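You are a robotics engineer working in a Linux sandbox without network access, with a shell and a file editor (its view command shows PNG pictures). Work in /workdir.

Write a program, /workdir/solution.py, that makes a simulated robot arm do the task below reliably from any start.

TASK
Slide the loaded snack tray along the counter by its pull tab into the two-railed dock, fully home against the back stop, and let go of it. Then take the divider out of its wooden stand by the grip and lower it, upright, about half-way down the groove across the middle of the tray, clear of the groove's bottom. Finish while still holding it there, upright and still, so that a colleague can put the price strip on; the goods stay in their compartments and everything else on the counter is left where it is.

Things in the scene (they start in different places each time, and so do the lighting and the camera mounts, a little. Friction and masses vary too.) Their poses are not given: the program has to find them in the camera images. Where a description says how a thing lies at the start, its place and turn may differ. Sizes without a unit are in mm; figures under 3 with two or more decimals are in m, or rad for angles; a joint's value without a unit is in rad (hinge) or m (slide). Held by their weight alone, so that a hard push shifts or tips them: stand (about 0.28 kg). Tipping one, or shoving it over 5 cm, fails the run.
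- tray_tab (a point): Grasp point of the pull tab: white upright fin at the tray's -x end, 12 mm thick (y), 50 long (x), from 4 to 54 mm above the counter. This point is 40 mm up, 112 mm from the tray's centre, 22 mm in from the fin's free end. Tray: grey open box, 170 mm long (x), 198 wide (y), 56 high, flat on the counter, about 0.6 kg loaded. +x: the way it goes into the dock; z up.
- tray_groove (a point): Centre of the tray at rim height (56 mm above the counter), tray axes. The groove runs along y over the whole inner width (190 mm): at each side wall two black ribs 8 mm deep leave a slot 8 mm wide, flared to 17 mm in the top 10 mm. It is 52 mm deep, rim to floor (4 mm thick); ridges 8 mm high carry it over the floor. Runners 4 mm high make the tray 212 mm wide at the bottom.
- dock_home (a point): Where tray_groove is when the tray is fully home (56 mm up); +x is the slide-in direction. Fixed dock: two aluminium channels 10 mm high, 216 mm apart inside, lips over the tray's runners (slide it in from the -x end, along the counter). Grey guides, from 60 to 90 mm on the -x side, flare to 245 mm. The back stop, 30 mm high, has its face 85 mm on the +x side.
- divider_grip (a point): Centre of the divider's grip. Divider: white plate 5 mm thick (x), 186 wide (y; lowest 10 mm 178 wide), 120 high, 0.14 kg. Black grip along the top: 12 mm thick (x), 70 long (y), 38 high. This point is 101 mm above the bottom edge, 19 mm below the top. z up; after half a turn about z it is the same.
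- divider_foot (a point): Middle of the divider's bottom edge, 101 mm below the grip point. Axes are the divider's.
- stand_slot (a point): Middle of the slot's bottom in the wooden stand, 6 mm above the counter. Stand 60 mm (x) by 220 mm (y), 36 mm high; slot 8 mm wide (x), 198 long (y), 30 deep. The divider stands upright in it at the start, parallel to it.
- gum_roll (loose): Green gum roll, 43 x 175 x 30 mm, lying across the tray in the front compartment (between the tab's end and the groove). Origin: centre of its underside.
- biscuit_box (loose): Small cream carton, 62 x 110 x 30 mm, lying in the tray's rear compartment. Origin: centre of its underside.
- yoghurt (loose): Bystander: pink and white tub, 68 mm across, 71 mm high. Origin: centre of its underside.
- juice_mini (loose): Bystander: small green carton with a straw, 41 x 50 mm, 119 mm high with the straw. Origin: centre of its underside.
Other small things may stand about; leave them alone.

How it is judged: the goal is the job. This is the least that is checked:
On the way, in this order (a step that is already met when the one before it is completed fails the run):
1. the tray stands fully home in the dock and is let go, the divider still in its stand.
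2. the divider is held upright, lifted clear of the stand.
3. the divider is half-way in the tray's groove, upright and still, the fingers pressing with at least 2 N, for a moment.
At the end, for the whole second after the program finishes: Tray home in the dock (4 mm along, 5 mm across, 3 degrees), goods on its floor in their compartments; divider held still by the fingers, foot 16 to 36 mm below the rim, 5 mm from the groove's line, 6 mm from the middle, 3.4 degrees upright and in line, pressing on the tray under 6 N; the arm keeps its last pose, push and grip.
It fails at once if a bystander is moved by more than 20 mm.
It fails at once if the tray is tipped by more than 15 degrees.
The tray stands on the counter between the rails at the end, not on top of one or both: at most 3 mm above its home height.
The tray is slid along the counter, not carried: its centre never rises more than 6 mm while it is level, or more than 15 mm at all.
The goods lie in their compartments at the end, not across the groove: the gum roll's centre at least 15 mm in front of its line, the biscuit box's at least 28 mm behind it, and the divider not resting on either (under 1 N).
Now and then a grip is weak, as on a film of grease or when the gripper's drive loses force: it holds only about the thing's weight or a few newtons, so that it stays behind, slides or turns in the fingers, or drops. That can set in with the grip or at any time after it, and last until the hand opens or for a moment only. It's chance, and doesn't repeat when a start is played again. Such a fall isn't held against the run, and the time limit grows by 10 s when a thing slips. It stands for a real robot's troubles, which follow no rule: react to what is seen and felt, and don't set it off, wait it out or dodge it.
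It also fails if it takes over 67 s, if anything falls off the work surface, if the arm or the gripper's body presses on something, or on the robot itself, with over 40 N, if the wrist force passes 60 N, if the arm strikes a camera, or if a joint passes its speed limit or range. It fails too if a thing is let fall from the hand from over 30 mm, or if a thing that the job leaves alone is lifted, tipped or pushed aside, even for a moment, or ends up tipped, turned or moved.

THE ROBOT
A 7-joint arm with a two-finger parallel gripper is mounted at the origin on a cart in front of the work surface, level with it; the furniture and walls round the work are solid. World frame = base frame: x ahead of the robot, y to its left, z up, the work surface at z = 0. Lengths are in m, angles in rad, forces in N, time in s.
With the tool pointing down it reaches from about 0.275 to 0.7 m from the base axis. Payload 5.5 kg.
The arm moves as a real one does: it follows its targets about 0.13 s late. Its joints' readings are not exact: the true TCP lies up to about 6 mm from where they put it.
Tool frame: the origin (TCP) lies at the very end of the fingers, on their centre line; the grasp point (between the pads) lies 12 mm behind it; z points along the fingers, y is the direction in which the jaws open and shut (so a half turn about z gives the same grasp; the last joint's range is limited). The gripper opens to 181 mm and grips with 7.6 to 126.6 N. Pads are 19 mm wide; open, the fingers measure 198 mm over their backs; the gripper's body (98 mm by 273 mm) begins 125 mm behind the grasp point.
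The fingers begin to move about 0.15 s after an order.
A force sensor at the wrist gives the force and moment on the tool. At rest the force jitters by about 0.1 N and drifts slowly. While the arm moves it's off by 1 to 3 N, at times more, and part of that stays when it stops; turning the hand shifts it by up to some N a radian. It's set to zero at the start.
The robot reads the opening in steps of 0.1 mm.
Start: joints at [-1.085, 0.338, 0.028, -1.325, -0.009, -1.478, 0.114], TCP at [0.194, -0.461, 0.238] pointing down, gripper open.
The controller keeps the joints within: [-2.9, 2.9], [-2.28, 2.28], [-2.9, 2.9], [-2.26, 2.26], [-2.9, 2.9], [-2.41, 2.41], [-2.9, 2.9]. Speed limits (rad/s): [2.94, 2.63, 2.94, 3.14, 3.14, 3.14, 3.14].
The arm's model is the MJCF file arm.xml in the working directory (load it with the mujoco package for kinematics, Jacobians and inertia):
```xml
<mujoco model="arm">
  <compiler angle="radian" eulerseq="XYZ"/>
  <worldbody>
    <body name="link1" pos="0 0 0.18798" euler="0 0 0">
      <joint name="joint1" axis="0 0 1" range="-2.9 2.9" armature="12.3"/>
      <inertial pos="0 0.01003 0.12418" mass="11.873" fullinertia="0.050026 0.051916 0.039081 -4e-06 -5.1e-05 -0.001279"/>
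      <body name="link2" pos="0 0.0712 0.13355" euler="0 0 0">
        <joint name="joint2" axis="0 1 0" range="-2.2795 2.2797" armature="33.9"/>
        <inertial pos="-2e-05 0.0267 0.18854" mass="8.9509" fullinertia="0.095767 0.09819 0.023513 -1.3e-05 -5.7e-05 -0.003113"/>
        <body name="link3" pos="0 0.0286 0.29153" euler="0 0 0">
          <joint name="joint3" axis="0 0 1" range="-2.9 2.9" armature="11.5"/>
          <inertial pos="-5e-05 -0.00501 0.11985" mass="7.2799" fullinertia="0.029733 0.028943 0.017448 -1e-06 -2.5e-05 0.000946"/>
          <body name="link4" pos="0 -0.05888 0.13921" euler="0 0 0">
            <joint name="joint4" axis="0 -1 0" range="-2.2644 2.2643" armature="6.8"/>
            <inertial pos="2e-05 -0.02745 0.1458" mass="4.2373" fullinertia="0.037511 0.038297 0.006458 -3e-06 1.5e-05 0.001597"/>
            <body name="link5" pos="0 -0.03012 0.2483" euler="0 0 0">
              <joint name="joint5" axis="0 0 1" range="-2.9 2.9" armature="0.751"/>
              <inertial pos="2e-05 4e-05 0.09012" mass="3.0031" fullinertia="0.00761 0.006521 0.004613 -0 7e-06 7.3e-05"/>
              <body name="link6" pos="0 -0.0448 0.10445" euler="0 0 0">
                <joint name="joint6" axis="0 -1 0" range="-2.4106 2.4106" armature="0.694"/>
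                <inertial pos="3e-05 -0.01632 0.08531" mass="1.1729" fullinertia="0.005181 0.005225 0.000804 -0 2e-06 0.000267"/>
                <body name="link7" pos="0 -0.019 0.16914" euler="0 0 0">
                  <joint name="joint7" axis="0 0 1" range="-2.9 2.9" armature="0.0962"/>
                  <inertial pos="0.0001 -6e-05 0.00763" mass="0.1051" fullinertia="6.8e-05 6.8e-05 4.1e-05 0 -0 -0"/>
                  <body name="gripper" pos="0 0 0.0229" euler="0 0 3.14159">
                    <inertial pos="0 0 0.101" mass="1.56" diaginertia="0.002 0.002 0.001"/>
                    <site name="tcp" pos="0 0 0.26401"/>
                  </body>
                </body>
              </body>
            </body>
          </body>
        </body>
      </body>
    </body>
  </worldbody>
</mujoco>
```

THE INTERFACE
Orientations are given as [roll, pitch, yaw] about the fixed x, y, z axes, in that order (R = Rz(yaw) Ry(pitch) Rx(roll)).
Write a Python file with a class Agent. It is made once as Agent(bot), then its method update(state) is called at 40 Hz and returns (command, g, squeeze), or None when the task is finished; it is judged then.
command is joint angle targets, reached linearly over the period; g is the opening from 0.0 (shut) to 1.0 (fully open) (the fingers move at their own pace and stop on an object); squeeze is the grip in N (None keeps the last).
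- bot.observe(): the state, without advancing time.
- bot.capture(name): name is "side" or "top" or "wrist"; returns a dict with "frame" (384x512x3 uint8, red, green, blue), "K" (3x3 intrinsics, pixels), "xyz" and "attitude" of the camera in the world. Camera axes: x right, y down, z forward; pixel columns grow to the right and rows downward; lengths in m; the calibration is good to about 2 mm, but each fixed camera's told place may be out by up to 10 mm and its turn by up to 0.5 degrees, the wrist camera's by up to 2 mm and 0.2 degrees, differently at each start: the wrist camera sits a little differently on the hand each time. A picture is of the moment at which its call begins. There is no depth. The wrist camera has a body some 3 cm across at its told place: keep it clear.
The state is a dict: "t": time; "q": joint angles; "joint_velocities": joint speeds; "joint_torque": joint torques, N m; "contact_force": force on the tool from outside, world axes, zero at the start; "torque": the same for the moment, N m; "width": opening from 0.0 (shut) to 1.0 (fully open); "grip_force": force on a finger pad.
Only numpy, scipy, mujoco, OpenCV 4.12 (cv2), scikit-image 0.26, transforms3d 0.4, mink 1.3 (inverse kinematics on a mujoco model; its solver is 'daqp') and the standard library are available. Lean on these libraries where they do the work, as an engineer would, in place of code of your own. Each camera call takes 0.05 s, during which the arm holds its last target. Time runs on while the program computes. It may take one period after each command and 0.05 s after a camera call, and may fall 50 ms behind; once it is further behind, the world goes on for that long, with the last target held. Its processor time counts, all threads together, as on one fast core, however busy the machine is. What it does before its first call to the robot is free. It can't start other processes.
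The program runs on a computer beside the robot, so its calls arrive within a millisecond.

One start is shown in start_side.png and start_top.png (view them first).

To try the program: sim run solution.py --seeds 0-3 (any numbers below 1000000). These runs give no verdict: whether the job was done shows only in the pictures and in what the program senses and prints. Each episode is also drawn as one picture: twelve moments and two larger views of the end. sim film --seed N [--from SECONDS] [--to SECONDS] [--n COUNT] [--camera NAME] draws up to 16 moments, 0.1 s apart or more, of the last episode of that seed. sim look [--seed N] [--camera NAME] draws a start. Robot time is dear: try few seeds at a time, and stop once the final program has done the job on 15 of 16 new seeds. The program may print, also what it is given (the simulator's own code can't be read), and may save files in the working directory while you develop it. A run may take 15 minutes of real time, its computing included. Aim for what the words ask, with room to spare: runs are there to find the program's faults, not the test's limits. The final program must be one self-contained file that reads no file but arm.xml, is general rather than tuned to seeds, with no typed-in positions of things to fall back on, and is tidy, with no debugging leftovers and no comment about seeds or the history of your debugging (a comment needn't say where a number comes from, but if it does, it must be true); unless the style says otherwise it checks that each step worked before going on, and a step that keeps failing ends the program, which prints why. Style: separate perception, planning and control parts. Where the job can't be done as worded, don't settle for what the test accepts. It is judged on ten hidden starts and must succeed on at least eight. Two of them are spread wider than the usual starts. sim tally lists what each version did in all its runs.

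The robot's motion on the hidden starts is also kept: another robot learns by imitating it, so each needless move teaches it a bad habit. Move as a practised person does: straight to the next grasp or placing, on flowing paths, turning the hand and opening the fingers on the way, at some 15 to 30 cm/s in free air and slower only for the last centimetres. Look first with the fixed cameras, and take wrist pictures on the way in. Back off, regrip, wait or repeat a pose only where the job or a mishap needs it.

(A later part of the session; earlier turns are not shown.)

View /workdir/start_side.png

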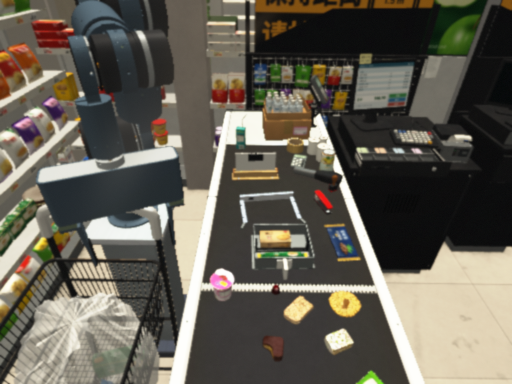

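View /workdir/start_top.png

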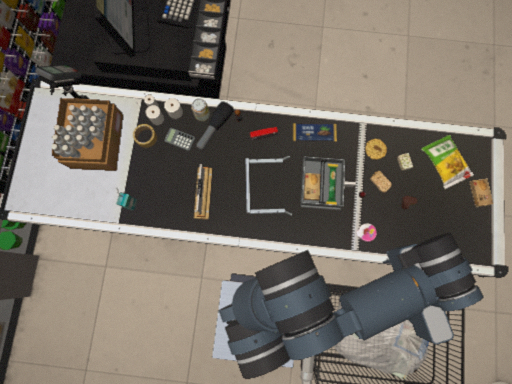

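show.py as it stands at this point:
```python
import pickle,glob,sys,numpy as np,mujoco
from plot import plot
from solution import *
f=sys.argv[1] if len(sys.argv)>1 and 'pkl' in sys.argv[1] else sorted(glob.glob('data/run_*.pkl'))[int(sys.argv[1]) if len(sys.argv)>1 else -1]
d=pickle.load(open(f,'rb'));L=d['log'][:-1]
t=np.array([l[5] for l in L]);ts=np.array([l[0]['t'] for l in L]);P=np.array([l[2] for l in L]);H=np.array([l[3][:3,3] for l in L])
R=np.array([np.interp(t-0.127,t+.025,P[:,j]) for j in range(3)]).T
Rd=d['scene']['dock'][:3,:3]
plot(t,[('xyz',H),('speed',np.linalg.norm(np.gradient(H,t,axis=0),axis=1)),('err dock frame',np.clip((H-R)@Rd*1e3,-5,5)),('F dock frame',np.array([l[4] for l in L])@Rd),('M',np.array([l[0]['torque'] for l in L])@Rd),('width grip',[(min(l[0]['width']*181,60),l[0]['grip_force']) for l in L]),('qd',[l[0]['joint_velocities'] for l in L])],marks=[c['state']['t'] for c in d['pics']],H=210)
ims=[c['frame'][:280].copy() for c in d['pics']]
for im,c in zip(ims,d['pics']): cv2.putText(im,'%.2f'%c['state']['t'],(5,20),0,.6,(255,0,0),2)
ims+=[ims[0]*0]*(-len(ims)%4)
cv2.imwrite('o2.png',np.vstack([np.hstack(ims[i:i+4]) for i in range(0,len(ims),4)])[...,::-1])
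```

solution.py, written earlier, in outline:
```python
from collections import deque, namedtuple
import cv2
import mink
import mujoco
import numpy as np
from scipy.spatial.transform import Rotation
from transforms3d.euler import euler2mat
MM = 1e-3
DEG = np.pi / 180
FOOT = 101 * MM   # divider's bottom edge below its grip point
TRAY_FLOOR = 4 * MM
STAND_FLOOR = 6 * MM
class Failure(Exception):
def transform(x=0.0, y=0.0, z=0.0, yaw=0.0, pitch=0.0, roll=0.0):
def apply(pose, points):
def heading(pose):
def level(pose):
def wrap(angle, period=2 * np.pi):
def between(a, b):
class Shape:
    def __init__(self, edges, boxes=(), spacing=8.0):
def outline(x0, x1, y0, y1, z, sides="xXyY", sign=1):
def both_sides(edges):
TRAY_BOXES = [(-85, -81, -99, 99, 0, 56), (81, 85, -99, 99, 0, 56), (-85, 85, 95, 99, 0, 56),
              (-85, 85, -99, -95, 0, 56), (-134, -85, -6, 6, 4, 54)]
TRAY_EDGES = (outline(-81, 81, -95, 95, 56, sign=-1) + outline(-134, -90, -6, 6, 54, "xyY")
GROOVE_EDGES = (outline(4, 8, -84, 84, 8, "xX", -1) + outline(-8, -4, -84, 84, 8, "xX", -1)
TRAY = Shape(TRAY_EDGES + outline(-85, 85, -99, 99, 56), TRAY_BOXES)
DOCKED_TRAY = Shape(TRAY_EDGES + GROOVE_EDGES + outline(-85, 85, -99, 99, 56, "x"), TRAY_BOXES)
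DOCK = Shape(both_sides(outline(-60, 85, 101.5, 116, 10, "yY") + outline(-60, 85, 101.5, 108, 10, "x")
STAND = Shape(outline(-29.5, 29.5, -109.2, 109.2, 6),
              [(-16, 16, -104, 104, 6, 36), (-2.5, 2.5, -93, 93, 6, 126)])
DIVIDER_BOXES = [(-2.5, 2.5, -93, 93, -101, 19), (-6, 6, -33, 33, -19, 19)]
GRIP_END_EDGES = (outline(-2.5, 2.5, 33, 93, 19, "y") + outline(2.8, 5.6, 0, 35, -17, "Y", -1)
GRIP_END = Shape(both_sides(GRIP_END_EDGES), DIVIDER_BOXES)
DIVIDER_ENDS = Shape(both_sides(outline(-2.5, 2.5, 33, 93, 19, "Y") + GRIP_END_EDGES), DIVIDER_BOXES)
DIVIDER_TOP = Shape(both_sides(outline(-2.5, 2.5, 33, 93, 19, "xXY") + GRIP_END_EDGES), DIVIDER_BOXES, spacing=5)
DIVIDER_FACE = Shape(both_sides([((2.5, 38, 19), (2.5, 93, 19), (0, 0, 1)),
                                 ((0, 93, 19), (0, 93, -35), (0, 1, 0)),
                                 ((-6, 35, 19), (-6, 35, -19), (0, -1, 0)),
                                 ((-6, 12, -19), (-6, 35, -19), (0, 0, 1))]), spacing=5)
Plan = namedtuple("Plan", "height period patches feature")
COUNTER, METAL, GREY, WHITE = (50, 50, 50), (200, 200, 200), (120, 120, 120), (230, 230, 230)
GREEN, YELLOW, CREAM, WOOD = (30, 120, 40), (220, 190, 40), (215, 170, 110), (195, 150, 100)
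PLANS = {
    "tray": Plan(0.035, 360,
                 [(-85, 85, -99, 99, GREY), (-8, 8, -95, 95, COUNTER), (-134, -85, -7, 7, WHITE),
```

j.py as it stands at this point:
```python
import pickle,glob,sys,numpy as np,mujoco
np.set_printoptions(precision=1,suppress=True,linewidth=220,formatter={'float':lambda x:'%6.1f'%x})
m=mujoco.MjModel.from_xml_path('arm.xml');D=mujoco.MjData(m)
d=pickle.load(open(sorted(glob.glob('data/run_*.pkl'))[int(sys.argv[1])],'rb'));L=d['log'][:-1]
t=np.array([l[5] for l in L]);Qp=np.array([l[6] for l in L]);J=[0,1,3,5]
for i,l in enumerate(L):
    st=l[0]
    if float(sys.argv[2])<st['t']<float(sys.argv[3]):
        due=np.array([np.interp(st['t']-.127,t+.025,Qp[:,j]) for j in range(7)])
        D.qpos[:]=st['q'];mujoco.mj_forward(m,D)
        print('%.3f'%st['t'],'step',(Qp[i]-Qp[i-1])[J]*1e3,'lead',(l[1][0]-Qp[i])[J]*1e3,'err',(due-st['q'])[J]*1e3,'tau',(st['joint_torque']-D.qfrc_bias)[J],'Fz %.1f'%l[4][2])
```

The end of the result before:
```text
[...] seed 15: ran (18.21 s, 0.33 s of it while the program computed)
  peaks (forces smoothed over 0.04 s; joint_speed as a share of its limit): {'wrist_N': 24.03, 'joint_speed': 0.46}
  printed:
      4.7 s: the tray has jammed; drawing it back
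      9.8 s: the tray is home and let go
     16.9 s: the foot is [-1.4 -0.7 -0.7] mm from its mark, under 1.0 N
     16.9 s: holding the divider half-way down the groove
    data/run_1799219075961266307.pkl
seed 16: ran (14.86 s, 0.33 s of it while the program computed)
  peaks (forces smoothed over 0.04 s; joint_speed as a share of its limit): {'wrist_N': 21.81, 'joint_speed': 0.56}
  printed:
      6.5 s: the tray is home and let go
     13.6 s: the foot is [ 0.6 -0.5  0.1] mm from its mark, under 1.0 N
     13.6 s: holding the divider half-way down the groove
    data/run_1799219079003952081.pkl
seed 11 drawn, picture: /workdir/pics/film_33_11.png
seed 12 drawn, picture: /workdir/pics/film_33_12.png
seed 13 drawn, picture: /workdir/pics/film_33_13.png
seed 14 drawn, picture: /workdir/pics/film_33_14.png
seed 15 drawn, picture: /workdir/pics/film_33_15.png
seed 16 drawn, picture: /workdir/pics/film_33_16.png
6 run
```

```bash
cd /workdir; python t8.py -6; python show.py data/run_1799219060266442040.pkl; cp o.png o3.png; python show.py data/run_1799219075961266307.pkl
```

View /workdir/o.png

View /workdir/o3.png

View /workdir/pics/film_33_15.png

```text
anchor yaw -0.30 home [-1.4 -0.5] -0.07 | dock err [-2.6 -0.1] -0.03 noyaw [-2.6 -1.3] -0.33 | gap [-0.8 -0.4]  0.18 [9, 11, 11, 10, 9, 9, 11]
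anchor yaw -0.30 home [ 1.6 -0.8] -0.37 | dock err [ 4.9 -1.1] -1.11 noyaw [ 4.8 -2.3] -1.42 | gap [-2.7  1.2]  0.37 [10, 8, 6, 9, 9, 9, 9, 6, 5]
anchor yaw  0.16 home [ 0.1 -0.3] -0.27 | dock err [-0.3 -1.9] -0.34 noyaw [-0.4 -1.2] -0.16 | gap [-1.1  1.3] -0.00 [8, 7, 11, 10, 10, 7, 10, 10, 8, 6]
Traceback (most recent call last):
  File "/workdir/t8.py", line 15, in <module>
    v=V(late[0]);tr=locate(v,DOCKED_TRAY,th,on_level(.008,2*DEG));dk=locate(v,DOCK,S['dock'],on_level(.006,DEG),least=20,screens=[(th,TRAY.boxes)])
                    ~~~~~~^^^^^^^^^^^^^^^^^^^^^^^^^^^^^^^^^^^^^^^
  File "/workdir/solution.py", line 309, in locate
    guess = search_pose(view, shape, guess, extent, screens)
  File "/workdir/solution.py", line 223, in search_pose
    contrast, jacobian = edge_profiles(view, shape, pose, reach, screens)
                         ~~~~~~~~~~~~~^^^^^^^^^^^^^^^^^^^^^^^^^^^^^^^^^^^
  File "/workdir/solution.py", line 189, in edge_profiles
    points = apply(pose, shape.points)
  File "/workdir/solution.py", line 39, in apply
    return points @ pose[:3, :3].T + pose[:3, 3]
                    ~~~~^^^^^^^^
TypeError: 'NoneType' object is not subscriptable
```

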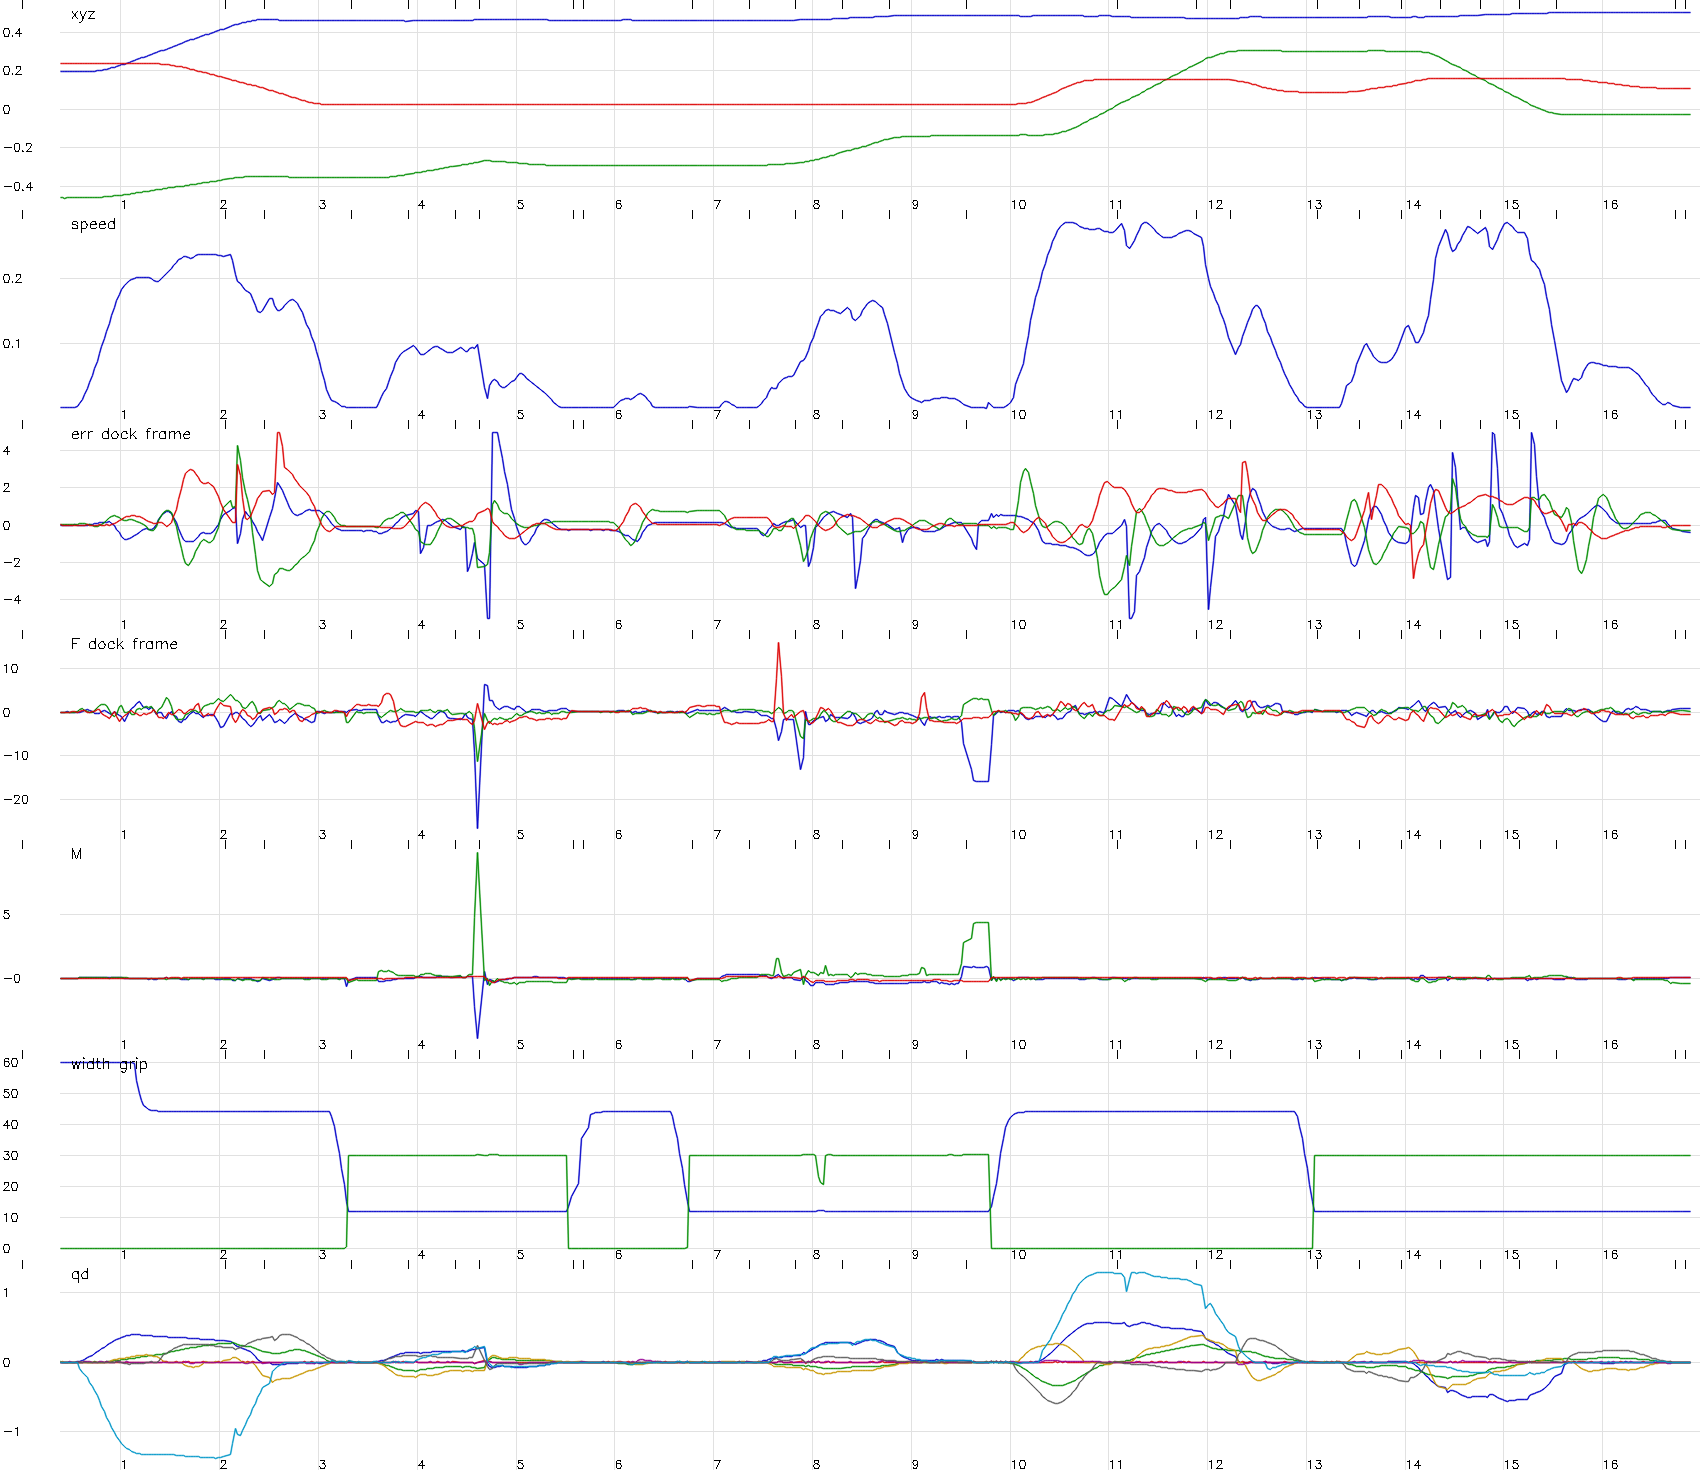

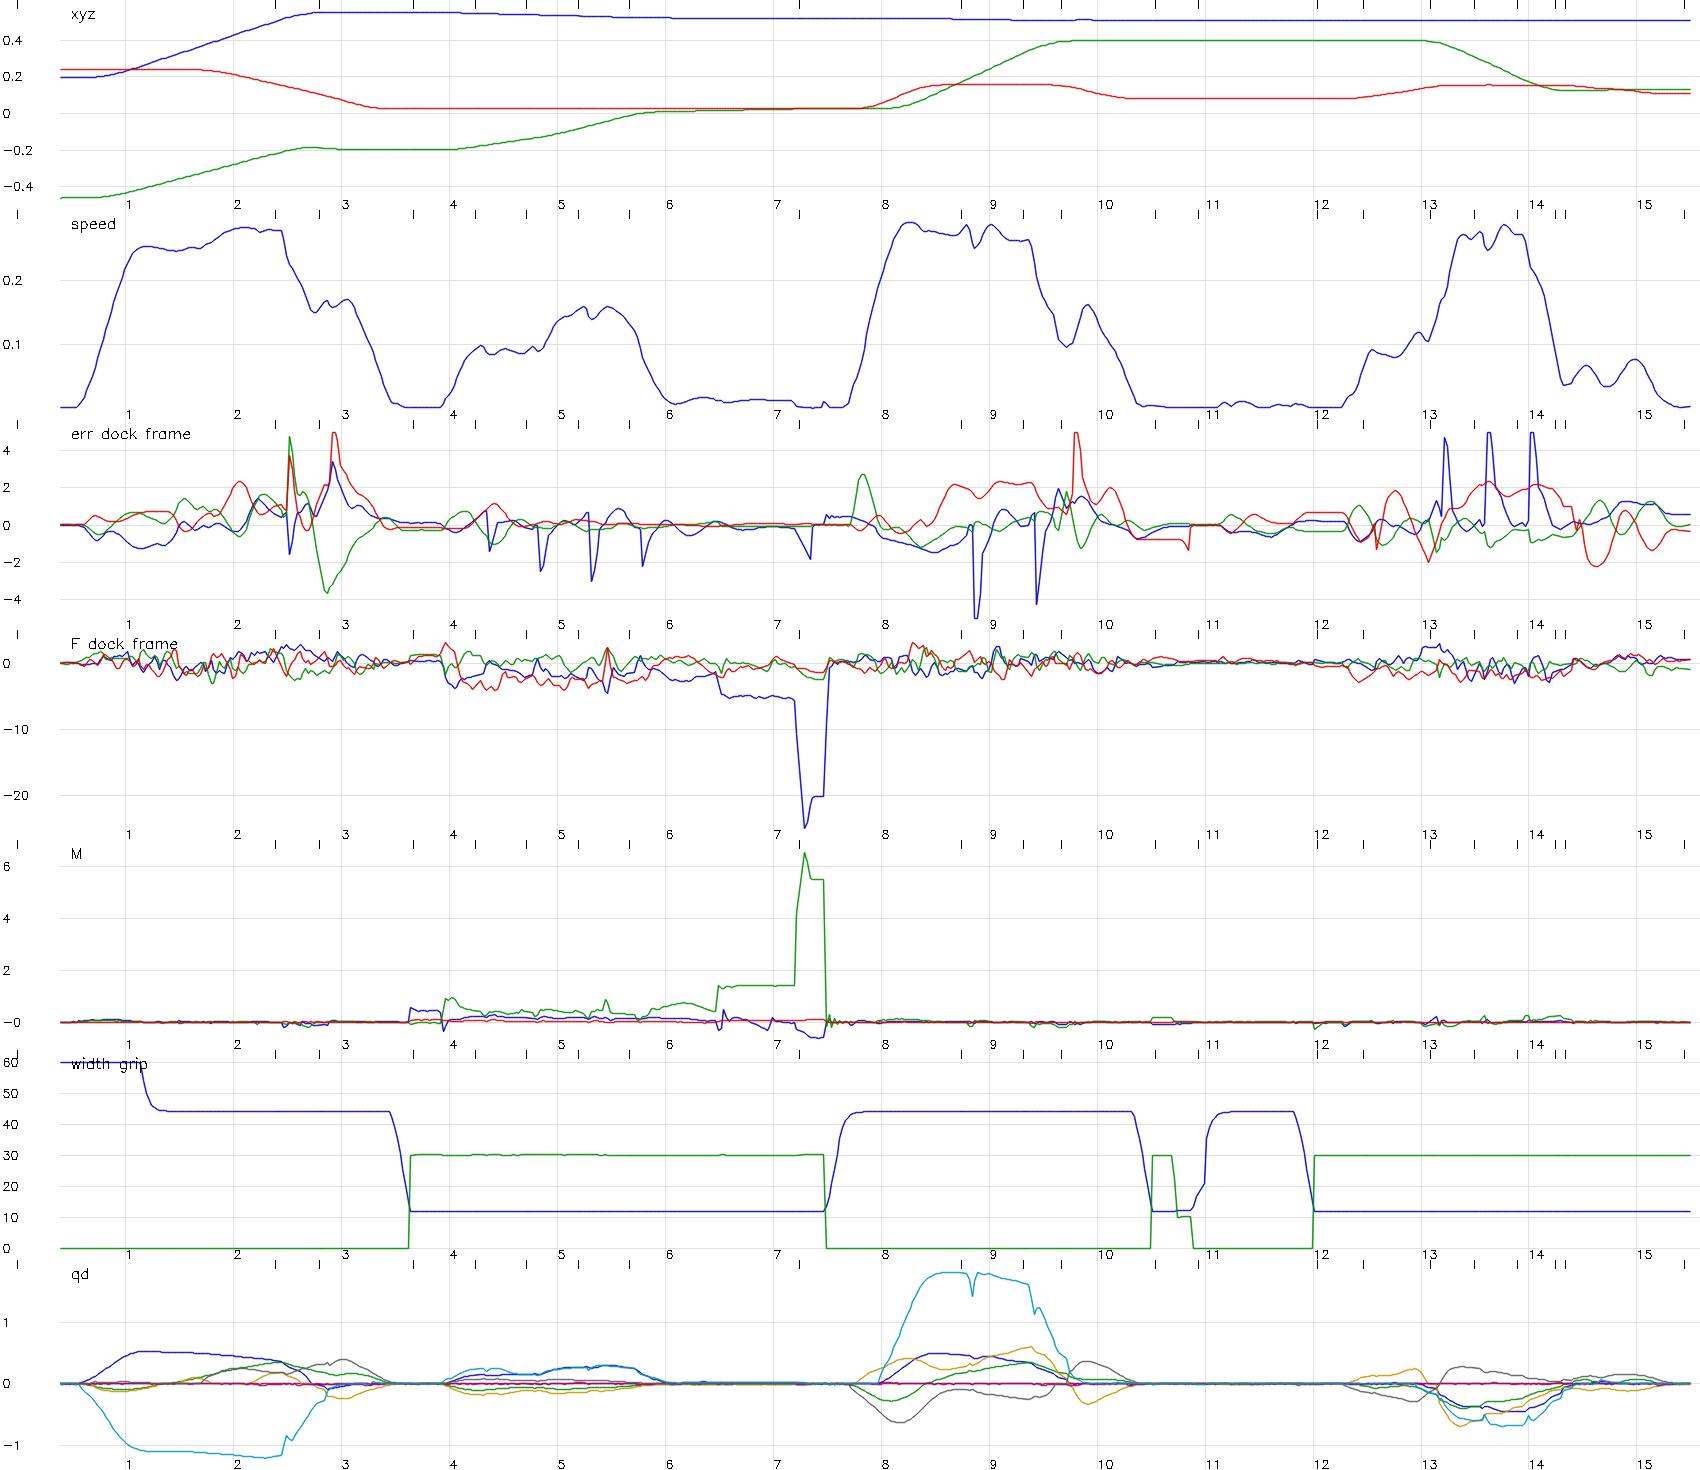

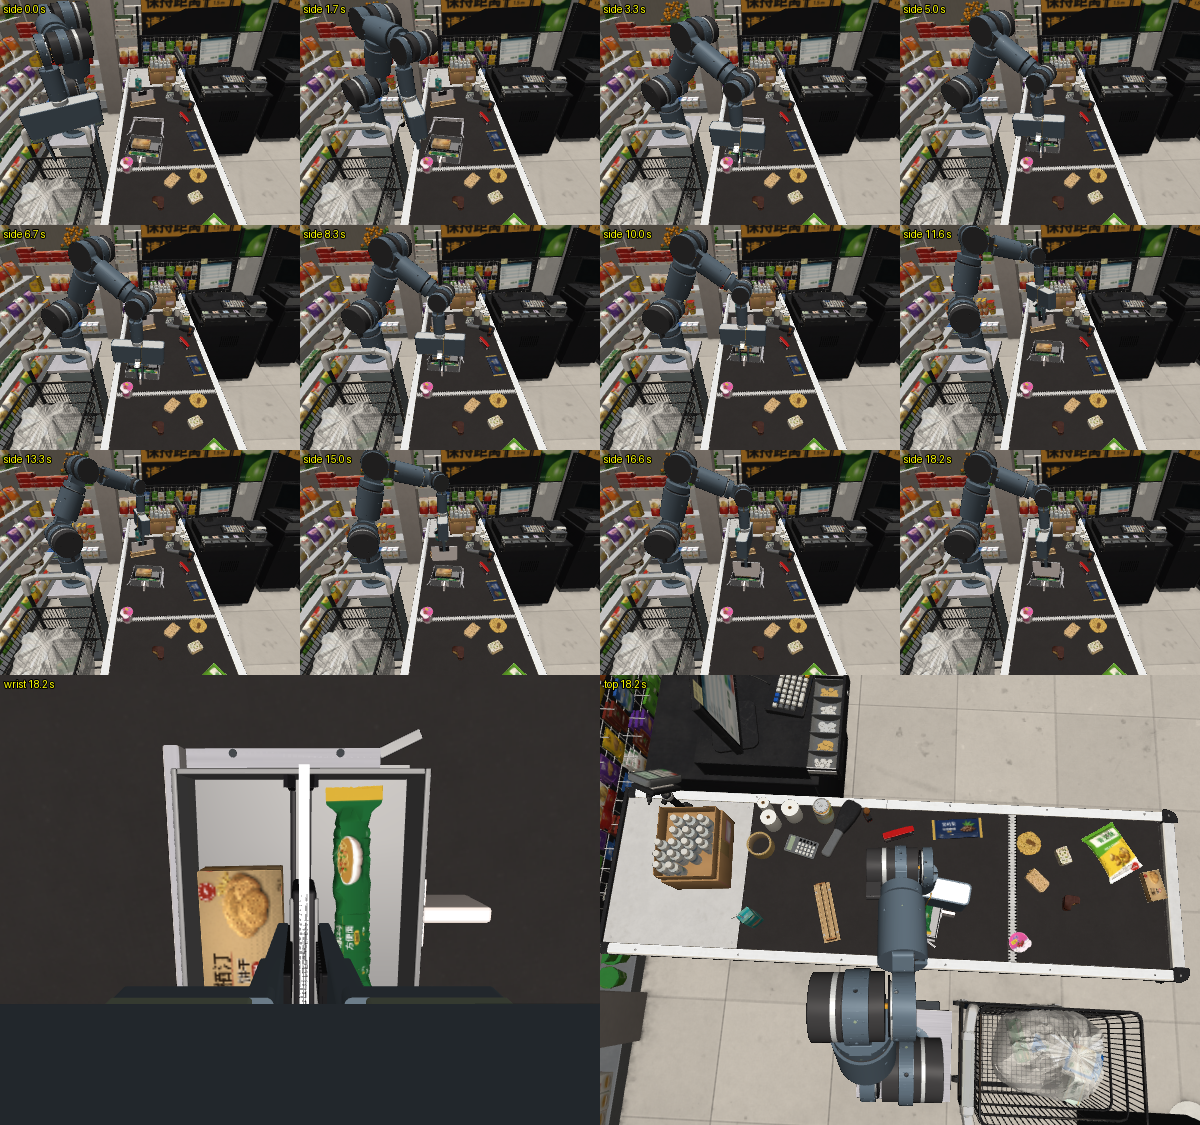

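```bash
cd /workdir; cat > t9.py <<'E'
import pickle,glob,sys
from solution import *
np.set_printoptions(precision=1,suppress=True,linewidth=220)
arm=Arm();sc=Scene()
GUIDE=Shape(both_sides([((-66, 119.2, 10), (-87, 129.3, 10), (0, 1, 0))]),spacing=2)
FLOOR=outline(-81, 81, -95, 95, 4, "xX")+both_sides(outline(-81, -14, -95, 95, 4, "Y") + outline(14, 81, -95, 95, 4, "Y"))
TAB=outline(-134, -90, -6, 6, 54, "xyY");RIM=outline(-85,85,-99,99,56)+outline(-81,81,-95,95,56,sign=-1)
GR=outline(-8,8,-84,84,8,"xX",-1)
VAR=dict(all=TRAY,floor=Shape(FLOOR+TAB,TRAY_BOXES),fg=Shape(FLOOR+TAB+GR,TRAY_BOXES),rim=Shape(RIM+TAB,TRAY_BOXES),allg=Shape(FLOOR+TAB+GR+RIM,TRAY_BOXES))
R=[]
for f in sorted(glob.glob('data/run_*.pkl')):
    d=pickle.load(open(f,'rb'));S=d['scene'];sc.camera_offset=0
    top=View(d['pics'][0]);sc.survey(top);t0,d0=sc.tray,sc.dock
    W=[c for c in d['pics'] if c['name']=='wrist']
    def V(c): arm.sense(c['state']);return sc.wrist_view(c,arm.hand,arm.opening)
    t1=level(locate(V(W[1]),TRAY,t0,on_level(.026,3*DEG)))
    t2=level(locate(V(W[2]),TRAY,t1,None))
    H=[c for c in W if V(c) and arm.hand[2,3]<.04 and between(S['dock'],arm.hand)[0,3]>-.116]
    if not H: continue
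    v=V(H[0]);th=locate(v,TRAY,S['tray'],on_level(.01,2*DEG));g=S['dock']@transform(x=between(S['dock'],th)[0,3],z=between(S['dock'],th)[2,3])
    g=g@transform(yaw=heading(between(g,th)))
    fit=fit_pose([v],GUIDE,g,(.002,.01,1e-4,1e-4,1e-4,1e-4),[(th,TRAY.boxes)],reaches=(7,3,2));truth=apply(fit.pose,np.array([-.08,0,0]))
    row=[]
    for k,sh in VAR.items():
        tt=fit_pose([top],sh,t0,ON_COUNTER,reaches=(2,2)).pose
        e=apply(np.linalg.inv(t1@between(tt,d0)),truth);row.append(e[1]*1e3)
    row.append(apply(np.linalg.inv(t2@between(t0,d0)),truth)[1]*1e3)
    sh=d0.copy();sh[:3,3]+=t1[:3,3]-t0[:3,3];row.append(apply(np.linalg.inv(sh),truth)[1]*1e3)
    print(f[-12:],np.array(row),'n',fit.count,'grasp moved',between(t1,t2)[:2,3]*1e3,'%.2f'%(heading(between(t1,t2))/DEG),'yaw %.0f'%(heading(t0)/DEG),t0[:2,3]*1e3);R.append(row)
print(list(VAR),'post','noyaw');print(np.mean(R,0),np.std(R,0))
E
python t9.py
```

```text
48333600.pkl [-0.5 -0.1 -0.  -1.4 -0.1  0.1 -1.8] n 22 grasp moved [0.3 0. ] 0.14 yaw 87 [ 604.5 -141.9]
73822193.pkl [0.4 0.9 1.4 0.1 0.7 0.4 0.4] n 21 grasp moved [ 0.3 -0.5] 0.25 yaw 79 [ 528.3 -230.5]
58738860.pkl [-1.5 -1.6 -1.1 -2.6 -1.3 -1.7 -2.5] n 22 grasp moved [ 0.4 -0.2] 0.26 yaw 85 [500.9 -58.5]
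51139538.pkl [0.5 1.  1.5 0.2 0.8 0.3 0.4] n 21 grasp moved [ 0.3 -0.1] 0.18 yaw 79 [ 528.3 -230.5]
79736901.pkl [-0.5 -0.1 -0.  -1.4 -0.2  0.2 -1.8] n 21 grasp moved [ 0.3 -0. ] 0.09 yaw 87 [ 604.5 -141.9]
25027228.pkl [-1.   0.1  0.2 -1.8 -1.  -1.2 -0.3] n 23 grasp moved [0.4 0.1] 0.04 yaw 77 [ 550.9 -176.2]
33432942.pkl [-1.5 -1.5 -1.  -2.5 -1.2 -1.7 -2.4] n 23 grasp moved [ 0.4 -0.2] 0.26 yaw 85 [500.9 -58.5]
37476088.pkl [-0.1 -0.  -0.1 -0.6 -0.2 -0.1 -0.2] n 22 grasp moved [0.2 0.5] -0.05 yaw 93 [ 637.9 -161.2]
68239114.pkl [-0.6 -0.1  0.1 -0.7 -0.8 -0.5 -0.8] n 23 grasp moved [ 0.1 -0.4] 0.23 yaw 101 [ 517.  -228.4]
81090113.pkl [-1.1 -2.  -1.8 -1.  -1.2 -1.5 -2.3] n 23 grasp moved [0.5 0.3] 0.08 yaw 89 [484.6 -39. ]
16800609.pkl [-0.5 -0.3 -0.4 -0.4 -0.5 -0.1 -0.5] n 23 grasp moved [0.3 0.6] -0.38 yaw 87 [ 568.9 -151.2]
72319208.pkl [-1.7 -1.2 -1.2 -2.4 -1.7 -1.3 -2.5] n 23 grasp moved [ 0.  -0.3] -0.07 yaw 76 [ 494.2 -205. ]
58347350.pkl [-0.2 -1.5 -1.6  0.5 -0.2 -0.7 -1. ] n 22 grasp moved [ 0.2 -0.6] 0.41 yaw 78 [ 565.4 -224.2]
29326956.pkl [-1.6 -1.1 -1.1 -2.3 -1.6 -1.2 -2.5] n 22 grasp moved [ 0.1 -0.3] -0.08 yaw 76 [ 494.2 -205. ]
32117259.pkl [-1.1 -0.1 -0.4 -2.1 -1.3 -1.2 -0.8] n 23 grasp moved [0.3 0.1] -0.03 yaw 78 [ 515.2 -161.8]
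66442040.pkl [-0.4  0.2  0.3 -1.4 -0.5 -0.7 -2.2] n 23 grasp moved [ 0.3 -0.1] 0.19 yaw 100 [531.6 -70. ]
61266307.pkl [-1.6 -1.  -0.7 -2.2 -1.2 -0.7 -2.1] n 23 grasp moved [0.7 0.7] -0.59 yaw 79 [ 489.3 -235.1]
03952081.pkl [ 0.1  0.3  0.3 -0.5  0.3  0.3 -0.4] n 21 grasp moved [0.3 0. ] 0.12 yaw 92 [ 539.9 -274.3]
['all', 'floor', 'fg', 'rim', 'allg'] post noyaw
[-0.7 -0.5 -0.3 -1.3 -0.6 -0.6 -1.3] [0.7 0.9 0.9 1.  0.7 0.7 1. ]
```

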